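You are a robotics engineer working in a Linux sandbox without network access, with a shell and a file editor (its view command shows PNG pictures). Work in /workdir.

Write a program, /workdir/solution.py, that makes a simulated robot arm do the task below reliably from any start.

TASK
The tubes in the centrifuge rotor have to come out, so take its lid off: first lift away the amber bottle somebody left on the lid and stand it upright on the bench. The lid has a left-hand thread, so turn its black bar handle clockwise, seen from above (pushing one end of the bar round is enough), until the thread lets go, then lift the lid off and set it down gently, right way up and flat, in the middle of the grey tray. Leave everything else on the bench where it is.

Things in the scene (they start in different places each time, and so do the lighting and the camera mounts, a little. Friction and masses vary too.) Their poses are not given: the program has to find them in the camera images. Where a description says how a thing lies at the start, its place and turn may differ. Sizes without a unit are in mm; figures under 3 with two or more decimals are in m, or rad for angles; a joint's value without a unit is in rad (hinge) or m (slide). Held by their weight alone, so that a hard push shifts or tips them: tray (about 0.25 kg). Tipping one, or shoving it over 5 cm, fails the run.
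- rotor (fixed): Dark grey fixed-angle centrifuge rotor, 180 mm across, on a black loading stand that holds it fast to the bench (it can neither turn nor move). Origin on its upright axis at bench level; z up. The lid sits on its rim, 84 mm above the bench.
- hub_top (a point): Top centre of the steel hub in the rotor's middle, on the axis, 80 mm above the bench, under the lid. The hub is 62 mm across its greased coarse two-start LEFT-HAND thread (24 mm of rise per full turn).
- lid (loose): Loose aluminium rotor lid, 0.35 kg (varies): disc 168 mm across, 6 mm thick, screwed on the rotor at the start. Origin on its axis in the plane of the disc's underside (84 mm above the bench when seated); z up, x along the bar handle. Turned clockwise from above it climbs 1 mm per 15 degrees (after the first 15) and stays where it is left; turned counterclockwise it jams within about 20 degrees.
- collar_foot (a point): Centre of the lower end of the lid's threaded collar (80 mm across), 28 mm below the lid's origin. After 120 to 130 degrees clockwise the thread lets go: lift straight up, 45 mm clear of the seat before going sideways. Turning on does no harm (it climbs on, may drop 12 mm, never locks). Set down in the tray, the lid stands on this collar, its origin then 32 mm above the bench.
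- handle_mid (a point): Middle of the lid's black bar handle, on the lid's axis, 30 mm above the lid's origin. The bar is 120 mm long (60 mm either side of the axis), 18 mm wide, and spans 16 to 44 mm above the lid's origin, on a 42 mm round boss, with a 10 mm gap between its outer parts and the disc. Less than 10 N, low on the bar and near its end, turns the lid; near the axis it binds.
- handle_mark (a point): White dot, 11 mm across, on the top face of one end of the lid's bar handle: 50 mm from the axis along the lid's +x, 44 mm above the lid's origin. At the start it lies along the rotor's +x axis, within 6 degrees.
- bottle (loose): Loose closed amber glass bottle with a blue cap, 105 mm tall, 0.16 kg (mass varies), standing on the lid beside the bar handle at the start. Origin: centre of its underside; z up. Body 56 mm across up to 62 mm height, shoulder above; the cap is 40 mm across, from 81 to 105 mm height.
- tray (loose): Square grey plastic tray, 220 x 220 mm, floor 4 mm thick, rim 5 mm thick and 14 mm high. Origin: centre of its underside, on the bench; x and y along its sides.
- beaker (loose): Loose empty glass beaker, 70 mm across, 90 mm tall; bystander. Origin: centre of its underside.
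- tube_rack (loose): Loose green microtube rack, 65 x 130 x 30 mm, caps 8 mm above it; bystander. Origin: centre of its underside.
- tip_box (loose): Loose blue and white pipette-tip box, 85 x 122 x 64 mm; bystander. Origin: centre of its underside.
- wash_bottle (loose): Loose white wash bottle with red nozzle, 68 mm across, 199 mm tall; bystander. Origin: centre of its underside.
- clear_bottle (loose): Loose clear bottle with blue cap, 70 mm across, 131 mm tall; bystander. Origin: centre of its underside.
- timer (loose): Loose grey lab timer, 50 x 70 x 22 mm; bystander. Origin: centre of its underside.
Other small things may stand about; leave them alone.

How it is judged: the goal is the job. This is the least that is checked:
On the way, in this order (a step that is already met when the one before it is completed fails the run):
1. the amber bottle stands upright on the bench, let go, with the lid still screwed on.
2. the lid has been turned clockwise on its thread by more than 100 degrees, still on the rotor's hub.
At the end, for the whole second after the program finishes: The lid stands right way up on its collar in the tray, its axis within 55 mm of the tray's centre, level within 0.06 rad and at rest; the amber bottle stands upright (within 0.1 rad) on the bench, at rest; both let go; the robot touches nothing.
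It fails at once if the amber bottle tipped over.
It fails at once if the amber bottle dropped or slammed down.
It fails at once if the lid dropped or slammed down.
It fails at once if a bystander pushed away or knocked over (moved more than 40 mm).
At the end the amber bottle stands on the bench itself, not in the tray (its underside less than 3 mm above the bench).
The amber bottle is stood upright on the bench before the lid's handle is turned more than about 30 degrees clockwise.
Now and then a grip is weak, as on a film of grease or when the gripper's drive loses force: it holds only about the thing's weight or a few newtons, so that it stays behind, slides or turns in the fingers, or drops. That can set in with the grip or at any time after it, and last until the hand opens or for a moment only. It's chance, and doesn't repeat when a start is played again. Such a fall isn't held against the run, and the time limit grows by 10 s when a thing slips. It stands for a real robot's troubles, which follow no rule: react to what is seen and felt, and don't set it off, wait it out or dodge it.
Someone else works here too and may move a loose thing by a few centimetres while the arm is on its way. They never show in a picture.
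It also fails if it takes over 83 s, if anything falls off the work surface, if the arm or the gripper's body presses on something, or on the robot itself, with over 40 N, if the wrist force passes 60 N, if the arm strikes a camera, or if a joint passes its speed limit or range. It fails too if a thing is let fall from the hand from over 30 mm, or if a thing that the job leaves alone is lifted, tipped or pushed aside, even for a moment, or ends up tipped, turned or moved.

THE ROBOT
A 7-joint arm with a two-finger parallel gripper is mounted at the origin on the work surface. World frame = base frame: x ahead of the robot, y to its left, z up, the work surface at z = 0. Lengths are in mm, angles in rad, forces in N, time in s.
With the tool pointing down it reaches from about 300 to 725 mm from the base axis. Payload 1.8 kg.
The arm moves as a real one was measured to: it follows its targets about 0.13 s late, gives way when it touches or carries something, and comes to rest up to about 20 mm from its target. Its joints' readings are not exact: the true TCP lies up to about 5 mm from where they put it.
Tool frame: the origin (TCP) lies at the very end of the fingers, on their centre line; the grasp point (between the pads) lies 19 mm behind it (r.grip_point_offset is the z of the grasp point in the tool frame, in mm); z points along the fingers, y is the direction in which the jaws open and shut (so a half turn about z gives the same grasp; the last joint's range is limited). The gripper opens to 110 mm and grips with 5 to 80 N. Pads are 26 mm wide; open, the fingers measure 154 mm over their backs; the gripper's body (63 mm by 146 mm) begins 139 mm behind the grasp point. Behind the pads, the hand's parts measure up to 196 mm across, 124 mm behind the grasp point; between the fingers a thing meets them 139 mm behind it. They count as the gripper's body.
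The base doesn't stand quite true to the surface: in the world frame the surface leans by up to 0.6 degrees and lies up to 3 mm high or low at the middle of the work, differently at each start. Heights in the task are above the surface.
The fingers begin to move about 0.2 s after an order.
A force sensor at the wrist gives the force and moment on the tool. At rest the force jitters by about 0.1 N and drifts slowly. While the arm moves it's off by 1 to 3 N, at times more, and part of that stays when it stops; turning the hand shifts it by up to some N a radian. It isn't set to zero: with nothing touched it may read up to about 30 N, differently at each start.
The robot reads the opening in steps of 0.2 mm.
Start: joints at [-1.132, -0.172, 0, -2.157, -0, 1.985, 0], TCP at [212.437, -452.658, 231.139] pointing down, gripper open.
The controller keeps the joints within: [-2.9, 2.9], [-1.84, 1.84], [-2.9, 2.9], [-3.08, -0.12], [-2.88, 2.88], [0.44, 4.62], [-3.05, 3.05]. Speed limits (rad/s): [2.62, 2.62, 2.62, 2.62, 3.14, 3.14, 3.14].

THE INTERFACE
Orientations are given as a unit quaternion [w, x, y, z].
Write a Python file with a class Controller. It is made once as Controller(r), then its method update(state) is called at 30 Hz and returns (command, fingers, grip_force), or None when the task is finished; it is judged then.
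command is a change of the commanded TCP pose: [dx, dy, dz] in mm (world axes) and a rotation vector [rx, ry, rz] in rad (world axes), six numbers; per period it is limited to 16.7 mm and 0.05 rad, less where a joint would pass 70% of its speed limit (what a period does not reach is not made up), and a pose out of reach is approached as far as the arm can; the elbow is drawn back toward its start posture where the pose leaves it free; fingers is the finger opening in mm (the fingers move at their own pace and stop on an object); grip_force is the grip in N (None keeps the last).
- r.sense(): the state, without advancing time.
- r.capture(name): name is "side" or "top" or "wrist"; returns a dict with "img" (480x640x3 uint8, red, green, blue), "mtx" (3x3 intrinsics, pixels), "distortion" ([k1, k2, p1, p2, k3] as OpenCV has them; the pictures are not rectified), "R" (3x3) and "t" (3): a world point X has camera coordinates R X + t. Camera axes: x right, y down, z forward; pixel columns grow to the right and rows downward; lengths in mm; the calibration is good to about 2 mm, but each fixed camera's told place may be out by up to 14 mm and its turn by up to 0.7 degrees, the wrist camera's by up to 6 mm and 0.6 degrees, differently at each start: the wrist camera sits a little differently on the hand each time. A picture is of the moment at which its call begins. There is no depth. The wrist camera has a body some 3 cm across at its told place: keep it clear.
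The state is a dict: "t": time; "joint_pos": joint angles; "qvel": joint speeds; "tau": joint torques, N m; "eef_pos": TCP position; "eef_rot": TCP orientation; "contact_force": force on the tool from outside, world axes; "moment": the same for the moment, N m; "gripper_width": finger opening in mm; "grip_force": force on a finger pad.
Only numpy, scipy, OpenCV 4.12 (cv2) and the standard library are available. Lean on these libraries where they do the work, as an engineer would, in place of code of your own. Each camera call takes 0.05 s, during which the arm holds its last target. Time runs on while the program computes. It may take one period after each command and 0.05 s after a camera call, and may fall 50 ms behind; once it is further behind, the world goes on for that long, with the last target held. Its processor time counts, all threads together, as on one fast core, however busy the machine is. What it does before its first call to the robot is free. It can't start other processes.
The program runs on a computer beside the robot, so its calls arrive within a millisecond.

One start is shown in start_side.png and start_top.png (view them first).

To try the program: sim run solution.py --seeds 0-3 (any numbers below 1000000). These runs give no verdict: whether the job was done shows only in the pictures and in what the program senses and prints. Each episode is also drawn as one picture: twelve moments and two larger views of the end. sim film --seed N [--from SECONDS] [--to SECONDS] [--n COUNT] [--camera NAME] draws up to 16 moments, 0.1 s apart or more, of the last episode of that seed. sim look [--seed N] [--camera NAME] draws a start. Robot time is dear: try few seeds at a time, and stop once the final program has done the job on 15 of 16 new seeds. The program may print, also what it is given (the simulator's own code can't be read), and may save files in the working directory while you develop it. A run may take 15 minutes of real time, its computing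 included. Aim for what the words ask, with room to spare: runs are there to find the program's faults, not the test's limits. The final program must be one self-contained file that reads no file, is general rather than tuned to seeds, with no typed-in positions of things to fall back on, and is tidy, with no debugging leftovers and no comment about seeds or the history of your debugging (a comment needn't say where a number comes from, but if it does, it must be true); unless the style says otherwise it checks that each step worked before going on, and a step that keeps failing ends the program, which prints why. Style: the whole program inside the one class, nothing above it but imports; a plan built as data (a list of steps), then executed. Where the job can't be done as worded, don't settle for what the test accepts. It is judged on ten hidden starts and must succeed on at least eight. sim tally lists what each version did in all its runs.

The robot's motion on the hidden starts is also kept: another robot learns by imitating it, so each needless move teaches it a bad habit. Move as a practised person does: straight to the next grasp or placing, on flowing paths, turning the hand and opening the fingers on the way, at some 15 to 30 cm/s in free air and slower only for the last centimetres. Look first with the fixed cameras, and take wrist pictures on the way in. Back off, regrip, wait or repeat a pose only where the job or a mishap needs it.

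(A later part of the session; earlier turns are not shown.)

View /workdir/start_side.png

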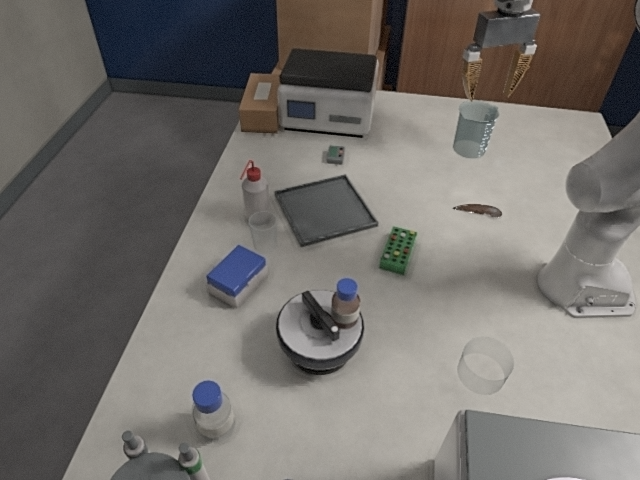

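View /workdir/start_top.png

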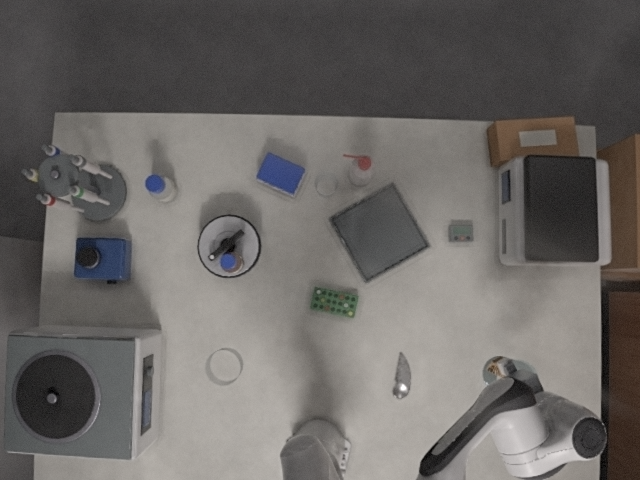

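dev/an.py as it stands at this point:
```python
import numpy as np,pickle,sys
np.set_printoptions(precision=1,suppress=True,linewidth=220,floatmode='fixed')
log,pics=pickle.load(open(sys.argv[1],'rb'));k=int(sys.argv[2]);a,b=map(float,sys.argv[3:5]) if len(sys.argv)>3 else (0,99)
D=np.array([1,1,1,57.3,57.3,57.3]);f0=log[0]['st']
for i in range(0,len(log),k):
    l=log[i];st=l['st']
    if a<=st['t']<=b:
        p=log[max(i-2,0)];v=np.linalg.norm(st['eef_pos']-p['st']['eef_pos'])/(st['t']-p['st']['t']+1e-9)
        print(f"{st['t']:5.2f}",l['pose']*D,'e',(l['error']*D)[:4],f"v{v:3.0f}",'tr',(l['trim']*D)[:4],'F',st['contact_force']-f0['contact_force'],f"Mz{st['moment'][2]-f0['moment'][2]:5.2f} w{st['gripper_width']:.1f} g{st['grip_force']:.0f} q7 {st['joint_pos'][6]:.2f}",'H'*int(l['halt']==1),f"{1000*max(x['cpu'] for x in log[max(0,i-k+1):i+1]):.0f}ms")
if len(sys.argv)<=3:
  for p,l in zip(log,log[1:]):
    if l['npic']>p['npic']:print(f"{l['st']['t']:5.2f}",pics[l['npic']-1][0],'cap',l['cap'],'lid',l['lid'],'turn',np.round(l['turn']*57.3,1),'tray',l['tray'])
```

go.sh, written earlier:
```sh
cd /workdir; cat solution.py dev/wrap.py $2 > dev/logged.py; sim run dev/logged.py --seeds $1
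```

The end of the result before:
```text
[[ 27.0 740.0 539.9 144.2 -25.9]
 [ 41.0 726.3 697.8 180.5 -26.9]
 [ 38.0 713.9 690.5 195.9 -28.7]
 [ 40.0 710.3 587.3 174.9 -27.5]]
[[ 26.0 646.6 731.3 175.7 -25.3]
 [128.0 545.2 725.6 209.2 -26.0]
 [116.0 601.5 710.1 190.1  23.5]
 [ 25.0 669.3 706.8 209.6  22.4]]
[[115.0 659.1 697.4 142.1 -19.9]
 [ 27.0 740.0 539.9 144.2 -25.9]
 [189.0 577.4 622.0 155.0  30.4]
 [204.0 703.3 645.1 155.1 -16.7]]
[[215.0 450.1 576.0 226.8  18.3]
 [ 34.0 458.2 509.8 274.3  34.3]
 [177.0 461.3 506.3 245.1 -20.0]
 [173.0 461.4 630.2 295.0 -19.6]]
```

```bash
cd /workdir; for s in 27 26 128 34; do bash dev/go.sh $s; done 2>&1 | grep -v 'drawn\|^1 run'
```

```text
seed 27: ran (20.72 s, 0.1 s of it while the program computed)
  peaks (forces smoothed over 0.04 s; joint_speed as a share of its limit): {'wrist_N': 6.64, 'joint_speed': 0.52}; upsets: ['tray was moved 32 mm at 16.1 s']
  printed:
      0.2 s  done: survey the bench
      4.6 s  done: grasp the bottle
      8.4 s  done: stand the bottle on the bench
     11.3 s  done: grasp the lid
     13.9 s  done: unscrew the lid
     18.4 s  done: set the lid in the tray
    The lid stands 1 mm from the tray's centre.
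     19.2 s  done: withdraw and check the lid
    /workdir/data/run_623_-297.pkl
seed 26: ran (20.4 s)
  peaks (forces smoothed over 0.04 s; joint_speed as a share of its limit): {'wrist_N': 5.49, 'joint_speed': 0.4}
  printed:
      0.2 s  done: survey the bench
      3.5 s  done: grasp the bottle
      6.9 s  done: stand the bottle on the bench
      9.6 s  done: grasp the lid
     12.4 s  could not unscrew the lid: the grip went weak
     12.8 s  done: find the lid
     13.4 s  done: grasp the lid
     18.1 s  done: set the lid in the tray
    The lid stands 10 mm from the tray's centre.
     18.9 s  done: withdraw and check the lid
    /workdir/data/run_563_-258.pkl
seed 128: ran (17.67 s, 0.05 s of it while the program computed)
  peaks (forces smoothed over 0.04 s; joint_speed as a share of its limit): {'wrist_N': 6.48, 'joint_speed': 0.41}
  printed:
      0.2 s  done: survey the bench
      3.0 s  done: grasp the bottle
      5.8 s  done: stand the bottle on the bench
      8.4 s  done: grasp the lid
     11.0 s  done: unscrew the lid
     15.4 s  done: set the lid in the tray
    The lid stands 5 mm from the tray's centre.
     16.2 s  done: withdraw and check the lid
    /workdir/data/run_437_-231.pkl
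seed 34: ran (19.98 s)
  peaks (forces smoothed over 0.04 s; joint_speed as a share of its limit): {'wrist_N': 11.39, 'joint_speed': 0.43}
  printed:
      0.2 s  done: survey the bench
      4.7 s  done: grasp the bottle
      8.0 s  done: stand the bottle on the bench
     10.7 s  done: grasp the lid
     13.2 s  done: unscrew the lid
     17.6 s  done: set the lid in the tray
    The lid stands 2 mm from the tray's centre.
     18.5 s  done: withdraw and check the lid
    /workdir/data/run_383_267.pkl
```

```bash
cd /workdir; python3 dev/an.py data/run_563_-258.pkl 6 9.3 13.6 | cut -c1-175; python3 dev/an.py data/run_623_-297.pkl 5 0 19 | cut -c1-140
```

```text
 9.45 [ 586.1 -268.5  106.2  -40.3    0.1   -0.1] e [-1.6  0.8  0.6  0.1] v 12 tr [-1.8 -5.0  2.1  0.1] F [ 0.1 -0.0  0.0] Mz 0.15 w45.2 g0 q7 0.28  2ms
 9.65 [ 586.1 -268.9  105.5  -40.3    0.0   -0.1] e [-1.6  1.2  1.1  0.2] v  0 tr [-1.8 -4.9  2.2  0.2] F [-0.2  0.5  1.5] Mz 0.15 w15.5 g70 q7 0.28  2ms
 9.85 [ 585.8 -269.5  105.5  -41.8   -0.0   -0.3] e [-1.3  1.8  1.2  0.2] v  8 tr [-1.8 -4.9  2.2  0.2] F [-0.5  0.1  2.0] Mz 0.23 w15.5 g70 q7 0.31  0ms
10.05 [ 585.3 -270.8  105.6  -49.3   -0.2   -0.6] e [-0.8  3.1  1.6  0.3] v  2 tr [-1.8 -4.9  2.5  0.5] F [-1.3  1.9  2.7] Mz 0.19 w15.5 g70 q7 0.44  0ms
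10.25 [ 585.1 -270.7  106.4  -61.5   -0.6   -0.8] e [-0.6  3.0  1.7 -0.5] v  7 tr [-1.8 -4.8  3.2  0.4] F [-1.5  2.0  2.4] Mz 0.10 w15.5 g70 q7 0.66  0ms
10.45 [ 583.8 -270.1  107.3  -75.7   -0.7   -0.9] e [ 0.7  2.4  1.7 -0.7] v  7 tr [-1.8 -4.7  3.7 -0.2] F [0.0 1.4 0.6] Mz-0.04 w15.3 g41 q7 0.90  1ms
10.65 [ 583.6 -271.8  108.1  -90.6   -1.0   -0.6] e [ 0.9  4.1  1.9 -0.4] v  6 tr [-1.8 -4.7  3.7 -0.6] F [1.0 1.6 0.6] Mz-0.11 w16.3 g22 q7 1.15  0ms
10.85 [ 582.8 -271.6  109.2 -105.5   -1.0   -0.5] e [ 1.7  3.9  1.8 -0.2] v  6 tr [-1.8 -4.7  3.7 -0.8] F [ 1.4  1.4 -1.5] Mz-0.20 w16.3 g22 q7 1.40  2ms
11.05 [ 582.0 -271.7  110.4 -120.2   -0.9   -0.4] e [ 2.5  4.0  1.6 -0.0] v  8 tr [-1.8 -4.7  3.6 -0.9] F [ 1.4  1.4 -1.8] Mz-0.25 w16.3 g22 q7 1.65  2ms
11.25 [ 581.2 -271.5  111.5 -134.8   -0.8   -0.4] e [3.3 3.8 1.4 0.0] v  6 tr [-1.8 -4.7  3.3 -0.9] F [ 0.8  1.4 -2.1] Mz-0.29 w16.3 g22 q7 1.89  1ms
11.45 [ 581.0 -271.0  112.5 -149.4   -0.7   -0.4] e [3.5 3.3 1.3 0.0] v  6 tr [-1.8 -4.7  3.2 -0.9] F [ 0.2  0.4 -2.0] Mz-0.29 w16.3 g22 q7 2.14  2ms
11.65 [ 581.0 -270.8  113.4 -163.5   -0.7   -0.4] e [ 3.5  3.1  1.4 -0.3] v  5 tr [-1.8 -4.7  3.2 -1.0] F [ 1.1  0.7 -0.1] Mz-0.25 w16.3 g22 q7 2.37  0ms
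11.85 [ 580.8 -270.3  114.1 -174.7   -0.7   -0.5] e [ 3.7  2.6  1.5 -0.7] v  4 tr [-1.8 -4.5  3.2 -1.5] F [-0.0  2.1  0.7] Mz-0.21 w16.3 g22 q7 2.56  1ms
12.05 [ 580.8 -269.9  114.5 -181.8   -0.8   -0.5] e [ 3.7  2.2  1.6 -0.6] v  2 tr [-1.8 -4.3  3.2 -2.0] F [-0.8  2.1  0.4] Mz-0.18 w16.3 g22 q7 2.69  0ms
12.25 [ 580.7 -269.8  114.7 -184.7   -0.9   -0.5] e [ 3.8  2.1  1.5 -0.1] v  0 tr [-1.8 -3.8  3.2 -2.4] F [-0.7  2.3  1.2] Mz-0.18 w16.3 g22 q7 2.74  1ms
12.45 [ 580.4 -270.5  114.8 -185.8   -0.9   -0.5] e [ 0.2  0.5 -0.0  0.6] v  6 tr [ 2.1 -1.2  4.7 -2.1] F [0.1 0.0 0.0] Mz-0.23 w45.2 g0 q7 2.75  38ms
12.70 [ 581.8 -270.5  115.0 -185.7   -0.7   -0.5] e [-1.2  0.4 -0.2  0.6] v  4 tr [ 2.1 -0.5  4.6 -1.5] F [-0.4 -0.3  0.0] Mz-0.23 w50.1 g0 q7 2.75  55ms
13.00 [ 584.3 -268.9  115.1 -185.5   -0.4   -0.5] e [-2.5 -0.6  0.5  0.9] v 23 tr [ 0.3 -0.6  4.6 -1.0] F [ 0.1 -0.2 -0.1] Mz-0.24 w50.1 g0 q7 2.75  0ms
13.20 [ 586.8 -267.6  115.3 -185.1   -0.1   -0.4] e [-3.4 -1.2  1.4  1.2] v  7 tr [-2.3 -1.8  5.6 -0.0] F [ 0.3  0.1 -0.1] Mz-0.22 w50.1 g0 q7 2.75  0ms
13.45 [ 586.4 -268.7  115.7 -184.4   -0.0   -0.3] e [ 0.0  0.0 -0.1  0.5] v  1 tr [-5.5 -1.8  6.9  0.7] F [-0.2 -0.1 -0.5] Mz-0.24 w14.2 g70 q7 2.74  21ms
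 0.00 [ 212.4 -452.6  230.5  -64.9    0.1   -0.0] e [ 0.0  0.0 -0.0  0.0] v  0 tr [ 0.0  0.0 -0.0  0.0] F [0.0 0.0 0.0] Mz 0.00 w110.6 g0 q7
 0.37 [ 212.5 -452.6  230.5  -64.8    0.1   -0.0] e [-0.1 -0.1 -0.0 -0.0] v  2 tr [-0.1 -0.0 -0.0 -0.0] F [-0.3 -0.3  0.0] Mz-0.01 w110.6 g0
 0.53 [ 217.6 -450.1  230.5  -62.2    0.1   -0.1] e [ 0.4 -0.5  0.4 -0.4] v 54 tr [ 0.1 -0.2  0.1 -0.2] F [-1.6 -0.4  0.3] Mz-0.00 w110.0 g0
 0.70 [ 233.6 -442.4  230.7  -55.4    0.1   -0.2] e [ 0.6 -2.5  1.4 -0.6] v128 tr [ 0.4 -1.3  0.8 -0.6] F [-1.0 -0.7 -0.9] Mz 0.00 w110.0 g0
 0.87 [ 258.9 -434.1  233.3  -45.8   -0.2   -0.4] e [ 0.4 -1.9  0.8  0.0] v168 tr [ 0.8 -3.1  1.7 -0.8] F [0.0 1.0 0.2] Mz-0.00 w110.0 g0 q7
 1.03 [ 285.5 -426.5  235.7  -35.0   -0.2   -0.5] e [1.1 0.2 0.4 0.4] v166 tr [ 1.2 -3.4  2.0 -0.6] F [-0.0  0.7 -0.2] Mz 0.00 w110.0 g0 q7 
 1.20 [ 312.7 -417.9  237.6  -23.7    0.1   -0.4] e [1.6 1.4 0.6 0.4] v174 tr [ 2.2 -2.7  2.3 -0.3] F [-0.5 -0.2 -0.5] Mz 0.01 w110.0 g0 q7 
 1.37 [ 341.0 -408.0  239.7  -12.3    0.3   -0.3] e [0.9 1.4 0.6 0.2] v182 tr [ 3.1 -1.7  2.7 -0.1] F [-1.9  0.4  0.3] Mz 0.01 w110.0 g0 q7 
 1.53 [ 369.3 -397.4  242.0   -0.9    0.3   -0.1] e [0.2 0.6 0.3 0.1] v182 tr [ 3.4 -1.0  3.0  0.0] F [ 0.1 -0.3  0.0] Mz 0.01 w110.0 g0 q7 
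 1.70 [ 397.5 -386.7  244.4   10.4    0.2    0.1] e [-0.3 -0.3 -0.0  0.1] v182 tr [ 3.3 -1.0  3.1  0.1] F [-0.2  1.2 -0.4] Mz 0.03 w110.0 g0
 1.87 [ 426.0 -375.6  246.6   21.7   -0.1    0.3] e [-1.1 -1.6 -0.1  0.1] v184 tr [ 2.8 -1.7  3.0  0.1] F [0.3 1.1 0.8] Mz 0.03 w110.0 g0 q7
 2.03 [ 454.7 -364.1  248.6   32.9   -0.6    0.4] e [-2.1 -3.2 -0.0  0.1] v187 tr [ 1.6 -3.5  3.0  0.2] F [ 0.5  1.0 -0.0] Mz 0.04 w110.0 g0
 2.20 [ 481.6 -354.7  250.6   44.3   -0.5    0.2] e [-1.4 -2.9  0.0  0.1] v166 tr [ 0.3 -5.8  2.9  0.3] F [-1.4 -0.1 -0.1] Mz 0.04 w110.0 g0
 2.37 [ 508.1 -345.9  252.7   55.6   -0.2    0.0] e [-0.2 -1.8  0.0  0.0] v168 tr [-0.2 -7.4  2.9  0.4] F [1.2 0.3 0.1] Mz 0.05 w110.0 g0 q7
 2.53 [ 534.9 -336.9  254.8   67.0    0.0   -0.1] e [ 0.7 -1.0 -0.0 -0.0] v171 tr [ 0.1 -8.3  2.9  0.4] F [ 0.0  0.5 -0.5] Mz 0.06 w95.8 g0 
 2.70 [ 562.0 -327.5  257.0   78.3    0.2   -0.0] e [ 1.3 -0.5 -0.1 -0.0] v173 tr [ 0.9 -8.8  2.9  0.3] F [ 0.1  0.1 -0.5] Mz 0.06 w72.8 g0 
 2.92 [ 593.3 -316.7  258.3   90.4    0.1   -0.0] e [0.5 0.2 1.2 0.5] v125 tr [ 2.0 -9.0  3.2  0.8] F [-1.5  0.6 -0.6] Mz 0.05 w72.0 g0 q7 -
 3.13 [ 618.7 -304.0  261.0  102.7    0.1   -0.0] e [0.3 0.6 0.0 0.2] v137 tr [ 3.1 -8.0  3.8  0.9] F [0.3 0.0 0.6] Mz 0.06 w72.0 g0 q7 -2.1
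 3.35 [ 643.1 -293.4  253.3  112.9    0.1   -0.1] e [-0.6  0.0  0.2  0.3] v133 tr [ 3.2 -7.7  3.3  1.0] F [-0.3  0.8 -0.2] Mz 0.07 w72.0 g0 
 3.57 [ 657.2 -286.7  230.7  119.8   -0.5    0.2] e [ 1.7 -0.4  1.4  0.4] v138 tr [ 3.5 -7.7  4.3  1.2] F [-0.6  0.9 -0.8] Mz 0.07 w72.0 g0 
 3.73 [ 667.7 -286.4  205.5  122.1   -0.3   -0.2] e [-4.1  1.2 -1.0  0.2] v125 tr [ 2.7 -7.6  5.0  1.5] F [-0.2 -0.6  0.3] Mz 0.07 w72.0 g0 
 3.95 [ 667.7 -287.3  191.0  122.7   -0.2   -0.0] e [-3.9  2.2 -0.4 -0.3] v 73 tr [ 0.0 -6.3  4.7  1.4] F [-1.1  0.4 -0.1] Mz 0.07 w72.0 g0 
 4.12 [ 668.0 -288.2  177.8  122.9    0.1    0.2] e [-4.4  2.8  0.8 -0.4] v 82 tr [-3.1 -4.4  4.7  1.1] F [-1.0  0.2 -0.2] Mz 0.07 w72.0 g0 
 4.28 [ 665.7 -289.0  170.0  122.9    0.3    0.6] e [-2.2  3.4  2.5 -0.4] v 30 tr [-5.3 -2.3  6.2  0.9] F [-1.3 -0.1 -0.4] Mz 0.07 w72.0 g0 
 4.45 [ 663.6 -289.0  171.4  122.8    0.4    0.6] e [-0.0  3.4 -0.0 -0.3] v 20 tr [-5.9  0.3  7.1  0.6] F [-0.7  0.5  0.1] Mz 0.06 w67.1 g0 
 4.67 [ 662.8 -287.4  172.4  122.6    0.4    0.3] e [ 0.7  1.9 -1.3 -0.1] v  5 tr [-5.4  2.1  6.2  0.5] F [-0.4  0.4  0.5] Mz 0.07 w37.2 g35
 4.83 [ 662.9 -287.0  172.8  122.5    0.3    0.2] e [ 0.7  1.4  0.4 -0.0] v  6 tr [-4.9  3.2  5.6  0.4] F [-1.1  0.6 -2.5] Mz 0.07 w37.2 g35
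 5.00 [ 662.5 -286.2  177.6  122.5    0.2    0.0] e [1.1 0.6 5.3 0.0] v 47 tr [-4.5  3.9  8.2  0.4] F [-0.6  0.3 -3.3] Mz 0.07 w37.2 g35 q7 
 5.22 [ 661.2 -285.1  200.5  122.5    0.1    0.1] e [ 2.4 -0.4  2.0  0.1] v123 tr [-2.9  3.7 11.5  0.5] F [-0.6  0.4 -2.8] Mz 0.07 w37.2 g35
 5.38 [ 661.2 -285.1  221.5  122.5    0.2   -0.1] e [ 1.8 -0.2 -1.0  0.0] v116 tr [-1.0  3.3 11.5  0.5] F [-0.1 -0.2 -0.4] Mz 0.06 w37.2 g35
 5.55 [ 656.6 -282.5  231.9  122.6    0.2   -0.3] e [-4.7  1.2 -0.0 -0.1] v 74 tr [-2.3  3.7 11.1  0.5] F [ 0.4 -1.0 -1.7] Mz 0.06 w37.2 g35
 5.72 [ 634.0 -273.2  235.6  122.7   -0.3    0.1] e [-10.7   2.2  -0.5  -0.2] v173 tr [-7.9  4.9 11.1  0.4] F [ 0.5 -0.1 -2.3] Mz 0.06 w37.2
 5.88 [ 594.6 -258.8  239.9  122.8   -0.4    0.4] e [-9.7  1.8 -4.4 -0.3] v283 tr [-15.7   6.4   9.3   0.2] F [ 0.2 -0.7 -1.4] Mz 0.07 w37.2
 6.05 [ 545.6 -242.9  241.5  122.6   -0.4    0.5] e [-1.3  0.6 -5.8 -0.1] v314 tr [-19.1   7.2   5.3   0.1] F [-1.1 -1.0 -1.8] Mz 0.07 w37.2
 6.22 [ 498.0 -226.8  237.9  122.5   -0.5    0.6] e [ 5.6 -0.8 -2.3  0.0] v293 tr [-16.8   7.0   2.5   0.1] F [-1.0 -0.4 -2.6] Mz 0.06 w37.2
 6.38 [ 456.1 -211.6  234.4  122.4   -0.5    0.5] e [ 6.6 -1.2  1.4  0.1] v259 tr [-12.2   6.2   2.6   0.1] F [-1.4 -0.3 -2.2] Mz 0.07 w37.2
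 6.55 [ 421.3 -199.1  229.0  122.4   -0.1    0.2] e [ 4.6 -0.3  1.4  0.1] v208 tr [-8.4  5.8  3.7  0.2] F [-2.1  1.4 -1.6] Mz 0.07 w37.2 g35
 6.72 [ 397.6 -190.3  212.0  122.4    0.2    0.0] e [ 3.6 -0.1  1.6  0.1] v182 tr [-5.6  5.7  4.6  0.2] F [-1.8  0.4 -1.3] Mz 0.06 w37.2 g35
 6.93 [ 382.7 -184.5  172.9  122.4    0.3   -0.1] e [ 5.1 -1.0  2.5  0.1] v187 tr [-2.8  5.4  5.8  0.3] F [-2.0  0.5 -2.2] Mz 0.06 w37.2 g35
 7.10 [ 380.6 -183.7  145.0  122.5    0.7   -0.3] e [ 5.6 -1.3 -2.3  0.0] v175 tr [1.2 4.5 5.5 0.3] F [-1.9 -0.1 -1.6] Mz 0.06 w37.2 g35 q7 
 7.27 [ 381.5 -183.0  116.8  122.6    0.2   -0.2] e [ 4.6 -1.9 -2.5 -0.1] v160 tr [4.9 3.3 3.5 0.3] F [-1.4  0.3 -2.6] Mz 0.07 w37.2 g35 q7 
 7.43 [ 384.6 -183.6   97.3  122.6   -0.2   -0.1] e [ 1.5 -1.4 -0.0 -0.1] v 98 tr [6.8 2.1 2.7 0.2] F [-1.1  0.2 -2.7] Mz 0.07 w37.2 g35 q7 
 7.60 [ 386.6 -184.3   88.9  122.6   -0.3   -0.1] e [-0.6 -0.7  1.0 -0.1] v 35 tr [6.9 1.5 3.4 0.1] F [-0.3  0.3 -2.5] Mz 0.07 w37.2 g35 q7 
 7.77 [ 387.8 -184.6   85.7  122.6   -0.1   -0.3] e [-1.7 -0.3 -0.9 -0.1] v 19 tr [5.9 1.2 3.3 0.0] F [-0.9  0.0 -2.0] Mz 0.07 w37.2 g35 q7 
 7.93 [ 387.0 -184.1   81.5  122.7   -0.1   -0.3] e [-1.0 -0.9 -1.4 -0.1] v 29 tr [ 5.0  0.8  2.3 -0.1] F [-0.8  0.3 -1.8] Mz 0.07 w37.2 g35
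 8.10 [ 388.0 -184.2   80.0  122.7    0.1   -0.4] e [-0.2 -0.0  0.0 -0.2] v  3 tr [ 4.7  0.5  1.9 -0.2] F [-1.4 -0.0  1.6] Mz 0.06 w37.2 g35
 8.27 [ 388.3 -183.6   80.0  122.8    0.1   -0.4] e [-0.5 -0.5 -0.0 -0.3] v  4 tr [ 4.4  0.3  1.9 -0.4] F [-0.5 -0.0  0.2] Mz 0.07 w42.1 g0 
 8.48 [ 388.7 -182.8   80.1  122.7    0.1   -0.4] e [-0.9 -1.4 -0.3 -0.2] v  3 tr [ 3.8 -0.6  1.8 -0.6] F [-0.9  0.1  0.0] Mz 0.06 w71.6 g0 
 8.65 [ 390.0 -183.3   83.2  122.6   -0.0   -0.4] e [-2.2 -0.8  2.6 -0.1] v 33 tr [ 2.6 -1.3  2.5 -0.7] F [-0.6 -0.2 -1.3] Mz 0.07 w72.0 g0 
 8.82 [ 391.9 -184.3  101.8  122.5   -0.6   -0.0] e [-4.1  0.1  6.1 -0.0] v154 tr [ 0.4 -1.6  6.0 -0.7] F [-0.2  0.3 -1.5] Mz 0.06 w72.0 g0 
 8.98 [ 394.3 -185.7  137.1  122.5   -0.1   -0.2] e [-5.6  1.1  1.3  0.0] v219 tr [-3.4 -0.9  8.7 -0.7] F [-2.2  0.7 -0.1] Mz 0.07 w72.0 g0 
 9.15 [ 400.5 -188.6  165.8  122.4    0.6   -0.6] e [-1.4 -0.8 -4.0  0.0] v160 tr [-5.8 -0.9  7.1 -0.7] F [-1.6  1.1 -0.5] Mz 0.07 w72.0 g0 
 9.32 [ 420.4 -198.4  184.3  122.2    1.1   -0.8] e [ 5.2 -3.4 -8.5  0.0] v194 tr [-3.9 -2.5  2.6 -0.6] F [-2.9  1.4  0.9] Mz 0.07 w51.0 g0 
 9.48 [ 468.6 -221.1  186.5  121.8    0.5   -0.5] e [ 7.2 -4.1 -5.7 -0.1] v259 tr [ 1.2 -5.6 -3.9 -0.7] F [-2.0  1.2  1.0] Mz 0.06 w50.1 g0 
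 9.70 [ 503.7 -238.1  176.6  121.5   -0.4   -0.0] e [ 1.2 -0.7  5.2 -0.0] v227 tr [ 3.0 -6.8 -3.1 -0.7] F [-1.1  0.3 -2.0] Mz 0.07 w50.1 g0 
 9.92 [ 547.4 -258.1  178.0  121.2   -0.5    0.0] e [-1.4  0.1  4.3 -0.0] v191 tr [ 2.9 -7.0  0.9 -0.7] F [-0.9 -0.1 -0.3] Mz 0.06 w50.1 g0 
10.13 [ 584.4 -275.4  176.1  120.9   -0.2   -0.1] e [-0.1 -0.5 -0.1 -0.1] v170 tr [ 3.3 -7.6  1.2 -0.8] F [-0.1  0.6  0.1] Mz 0.07 w50.1 g0 
10.35 [ 607.2 -287.3  157.8  121.0   -0.4    0.1] e [ 0.1 -0.1  3.2  0.1] v142 tr [ 3.5 -7.9  2.3 -0.8] F [ 0.4  0.2 -0.5] Mz 0.07 w50.1 g0 
10.57 [ 613.8 -290.8  136.1  120.9   -0.7    0.4] e [ 0.0 -0.0  1.9  0.0] v103 tr [ 3.9 -8.1  4.6 -0.7] F [-0.3  0.6 -0.4] Mz 0.07 w50.1 g0 
10.73 [ 617.2 -292.4  127.3  120.8   -0.5    0.3] e [-2.7  1.0 -1.4  0.0] v 49 tr [ 2.9 -7.7  4.9 -0.7] F [-0.5  0.5  0.2] Mz 0.07 w50.1 g0 
10.90 [ 617.8 -293.2  118.4  120.8   -0.2    0.2] e [-3.1  1.6 -3.1 -0.0] v 59 tr [ 0.5 -6.6  2.8 -0.7] F [-0.4 -0.0  0.3] Mz 0.06 w50.1 g0 
11.07 [ 616.3 -292.7  112.0  120.7   -0.1    0.2] e [-1.6  1.1 -0.7 -0.0] v 27 tr [-0.9 -5.8  1.6 -0.7] F [-0.9  0.7 -0.4] Mz 0.06 w50.1 g0 
11.23 [ 616.2 -292.8  109.9  120.7    0.0    0.1] e [-1.5  1.1  0.8 -0.0] v  9 tr [-1.8 -5.2  1.7 -0.7] F [-0.7  0.5  0.1] Mz 0.06 w35.7 g0 
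11.40 [ 616.3 -293.1  109.5  120.7    0.1    0.1] e [-1.6  1.4  1.1  0.0] v  0 tr [-1.8 -5.2  1.8 -0.7] F [-1.4  0.7  0.5] Mz 0.11 w15.5 g70
11.57 [ 616.2 -293.2  109.5  119.3    0.1    0.2] e [-1.5  1.5  1.2  0.6] v  1 tr [-1.8 -5.2  1.8 -0.5] F [-1.6  0.6  1.1] Mz 0.14 w15.5 g70
11.73 [ 615.9 -293.9  109.6  114.3    0.3    0.4] e [-1.2  2.2  1.4  0.8] v  7 tr [-1.8 -5.2  2.2 -0.0] F [-1.1  1.2  3.0] Mz 0.17 w15.5 g70
11.90 [ 615.5 -294.7  109.9  105.5    0.7    0.6] e [-0.8  3.0  1.7  0.3] v  2 tr [-1.9 -4.9  2.9  0.3] F [-2.6  2.4  3.1] Mz 0.16 w15.5 g70
12.07 [ 614.8 -294.5  110.4   94.6    0.8    0.6] e [-0.1  2.8  2.0 -0.5] v  7 tr [-1.9 -4.5  3.4  0.2] F [-2.1  3.0  3.5] Mz 0.14 w15.5 g70
12.23 [ 613.5 -293.7  111.2   82.6    0.9    0.7] e [ 1.2  2.0  1.9 -0.6] v 12 tr [-1.9 -4.3  3.9 -0.2] F [-1.5  3.1  2.5] Mz 0.12 w15.5 g70
12.40 [ 612.9 -292.4  112.2   70.3    0.9    0.7] e [ 1.8  0.7  1.8 -0.4] v  9 tr [-1.9 -3.8  4.0 -0.6] F [-0.1  1.9 -0.2] Mz 0.07 w15.5 g70
12.57 [ 612.5 -292.4  113.1   57.9    1.0    0.5] e [ 2.2  0.7  1.7 -0.2] v  6 tr [-1.9 -3.6  4.0 -0.8] F [-0.2  2.4  0.3] Mz 0.07 w15.5 g70
12.73 [ 612.1 -292.6  114.0   45.6    0.9    0.4] e [ 2.6  0.9  1.6 -0.0] v  7 tr [-1.9 -3.5  3.9 -0.8] F [-0.0  1.9 -1.3] Mz 0.05 w15.5 g70
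12.90 [ 611.8 -292.2  114.8   33.3    0.8    0.4] e [2.9 0.5 1.6 0.0] v  5 tr [-1.9 -3.4  3.8 -0.8] F [ 0.4  2.2 -1.2] Mz 0.05 w15.5 g70 q7 
13.07 [ 611.7 -291.7  115.7   21.2    0.8    0.5] e [3.0 0.0 1.5 0.0] v  6 tr [-1.9 -3.4  3.7 -0.8] F [ 0.7  1.5 -2.2] Mz 0.02 w15.5 g70 q7 
13.23 [ 611.7 -291.7  116.6    9.1    0.8    0.5] e [3.0 0.0 1.5 0.0] v  6 tr [-1.7 -3.4  3.6 -0.8] F [ 1.5  1.8 -0.9] Mz 0.04 w15.5 g70 q7 
13.40 [ 611.7 -291.5  117.4   -2.7    0.8    0.6] e [ 3.0 -0.2  1.5 -0.3] v  6 tr [-1.6 -3.3  3.5 -0.9] F [ 0.4  1.7 -1.6] Mz 0.02 w15.5 g70
13.57 [ 612.0 -291.4  118.0  -12.3    0.8    0.5] e [ 2.7 -0.3  1.5 -0.7] v  4 tr [-1.6 -3.2  3.5 -1.3] F [ 0.7  1.9 -1.7] Mz 0.01 w15.5 g70
13.73 [ 612.3 -291.6  118.5  -19.2    0.8    0.5] e [ 2.4 -0.1  1.5 -0.7] v  4 tr [-1.5 -3.1  3.5 -1.8] F [ 0.8  2.0 -0.7] Mz 0.02 w15.5 g70
13.95 [ 612.6 -291.7  118.8  -23.5    0.8    0.5] e [-0.0 -0.0 -0.2 -0.2] v  1 tr [ 0.6 -3.1  5.0 -2.1] F [ 0.5  2.3 -0.4] Mz 0.03 w15.5 g70
14.12 [ 612.8 -291.8  119.2  -24.4    0.8    0.5] e [-0.3  0.1  1.6  0.4] v  5 tr [ 0.5 -3.0  5.1 -2.1] F [ 0.2  2.1 -3.5] Mz 0.00 w15.5 g70
14.28 [ 613.5 -291.6  122.6  -24.6    0.7    0.5] e [-0.9 -0.1  7.8  0.7] v 36 tr [ 0.2 -3.0  9.1 -1.7] F [-0.3  1.4 -5.4] Mz 0.00 w15.5 g70
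14.50 [ 615.6 -292.8  146.2  -24.5    0.1    0.4] e [-3.0  0.9  3.8  0.5] v134 tr [-1.6 -2.7 14.5 -1.2] F [ 0.1 -0.1 -3.2] Mz 0.01 w15.5 g70
14.67 [ 614.0 -288.9  164.0  -24.4   -0.1    0.2] e [-2.6  1.1 -1.2  0.4] v104 tr [-3.4 -2.1 14.8 -0.9] F [-0.0 -1.2 -1.7] Mz-0.00 w15.5 g70
14.83 [ 610.5 -269.6  172.4  -24.3    0.1    0.2] e [-5.3  2.2 -1.4  0.3] v164 tr [-6.7 -0.7 13.5 -0.7] F [ 1.4 -1.4 -2.0] Mz-0.00 w15.5 g70
15.00 [ 598.7 -231.3  172.8  -24.2    0.7    0.1] e [-4.4  0.1 -0.2  0.2] v260 tr [-9.8  0.1 13.2 -0.5] F [ 0.3 -0.2 -3.4] Mz 0.01 w15.5 g70
15.17 [ 584.6 -187.1  173.2  -24.0    0.7    0.1] e [-2.6 -3.3 -0.9  0.0] v279 tr [-12.4  -1.3  12.8  -0.5] F [-0.8  0.5 -3.0] Mz-0.00 w15.5
15.33 [ 568.2 -145.6  173.1  -23.9    0.5    0.0] e [ 1.3 -3.5 -1.6 -0.0] v264 tr [-12.6  -3.9  11.8  -0.5] F [ 0.2 -0.1 -2.3] Mz 0.00 w15.5
15.50 [ 553.4 -105.1  171.5  -24.0    0.4   -0.0] e [ 3.5 -2.4 -0.7 -0.0] v258 tr [-10.6  -5.9  11.0  -0.5] F [-0.2 -0.3 -3.1] Mz 0.00 w15.5
15.67 [541.0 -64.0 169.6 -24.0   0.3  -0.1] e [ 3.5 -2.1  0.3 -0.0] v258 tr [-8.1 -7.4 10.9 -0.5] F [-0.0 -0.3 -3.3] Mz-0.00 w15.5 g70 q7 0.
15.83 [525.7 -11.1 168.5 -23.9   0.2  -0.2] e [ 2.0  0.6  0.4 -0.1] v254 tr [-5.9 -8.4 11.3 -0.6] F [ 0.1 -0.3 -3.4] Mz 0.00 w15.5 g70 q7 0.
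16.05 [515.9  19.8 168.5 -23.9  -0.0  -0.3] e [ 3.0  0.8 -0.1 -0.1] v176 tr [-4.0 -8.6 11.4 -0.7] F [-0.9 -0.8 -2.8] Mz 0.01 w15.5 g70 q7 0.
16.27 [504.6  64.8 167.3 -23.8  -0.2  -0.6] e [ 2.4  1.1  0.2 -0.2] v206 tr [-2.2 -6.7 11.4 -0.7] F [ 0.7 -0.7 -3.8] Mz 0.00 w15.5 g70 q7 0.
16.48 [481.4 118.9 165.7 -23.7  -0.3  -0.9] e [-1.3  2.3  0.9 -0.3] v310 tr [-2.3 -4.5 12.0 -0.9] F [-1.0  2.5 -3.4] Mz-0.01 w15.5 g70 q7 0.
16.65 [464.4 157.1 167.2 -23.8  -0.6  -0.7] e [ 1.6  1.6 -1.0 -0.2] v232 tr [-1.6 -4.3 11.9 -1.1] F [-0.3 -1.3 -2.4] Mz-0.01 w15.5 g70 q7 0.
16.87 [449.2 202.8 165.9 -23.9  -0.8  -0.2] e [ 3.3  4.7 -3.8 -0.1] v188 tr [-0.0 -0.9  9.6 -1.2] F [-0.1 -0.3 -3.4] Mz-0.00 w15.5 g70 q7 0.
17.08 [437.6 242.8 149.0 -24.0  -0.6   0.2] e [ 3.7  3.7 -3.5 -0.0] v215 tr [ 2.4  3.2  5.9 -1.2] F [-1.9  1.6 -2.2] Mz-0.00 w15.5 g70 q7 0.
17.25 [434.0 265.9 117.8 -24.3   0.4   0.7] e [ 1.5  0.2 -1.7  0.3] v183 tr [ 4.8  4.7  4.8 -1.1] F [-0.8  1.3 -2.1] Mz 0.00 w15.5 g70 q7 0.
17.47 [432.5 271.2  92.0 -24.3   0.9   0.3] e [ 1.1 -1.4  2.6  0.3] v139 tr [ 5.9  4.0  5.9 -0.8] F [ 0.1  1.5 -4.0] Mz 0.00 w15.5 g70 q7 0.
17.63 [431.7 270.5  74.1 -24.2   0.6   0.1] e [ 0.3 -1.6  1.4  0.2] v 92 tr [ 6.1  2.8  7.3 -0.6] F [ 0.1 -0.2 -4.3] Mz 0.00 w15.5 g70 q7 0.
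17.80 [431.1 269.5  66.4 -24.1   0.3  -0.0] e [ 0.3 -1.1 -0.7  0.1] v 30 tr [ 6.4  1.9  7.5 -0.5] F [-0.3  0.2 -3.3] Mz 0.00 w15.5 g70 q7 0.
17.97 [431.3 268.6  62.6 -24.0  -0.0   0.1] e [-0.1 -0.4 -2.3  0.1] v 25 tr [ 6.4  1.4  6.2 -0.5] F [-0.2  0.6 -3.7] Mz-0.00 w15.5 g70 q7 0.
18.13 [431.8 268.4  59.5 -24.0  -0.2   0.2] e [-0.6 -0.4 -0.2  0.0] v 12 tr [ 6.3  1.3  5.2 -0.5] F [-0.6 -0.1  0.2] Mz 0.01 w15.5 g70 q7 1.
18.30 [431.9 268.4  59.4 -24.0  -0.2   0.1] e [-0.8 -0.5 -0.1  0.0] v  1 tr [ 5.7  1.0  5.1 -0.4] F [-1.3  0.0  2.1] Mz 0.03 w15.5 g70 q7 1.
18.47 [432.3 267.8  59.4 -24.0  -0.3   0.1] e [-1.2  0.1 -0.4  0.1] v  6 tr [ 5.0  0.9  4.9 -0.4] F [0.0 0.4 0.5] Mz-0.00 w47.5 g0 q7 1.00  
18.63 [434.0 268.3  61.1 -24.1  -0.4   0.2] e [-2.9 -0.4  1.6  0.1] v 28 tr [ 3.7  0.9  5.2 -0.4] F [ 0.5 -0.0 -1.0] Mz 0.00 w49.9 g0 q7 1.0
18.80 [435.7 267.5  76.7 -24.1  -0.5  -0.3] e [-4.6  0.4  4.6  0.1] v135 tr [ 1.0  0.9  7.8 -0.3] F [ 0.4 -0.1 -2.4] Mz 0.00 w50.1 g0 q7 1.0
18.97 [436.9 267.2 108.2 -24.4  -0.8  -0.3] e [-5.8  0.8  0.4  0.4] v193 tr [-3.0  1.5  9.7 -0.1] F [-0.3  0.8  0.8] Mz 0.00 w50.1 g0 q7 0.9
```

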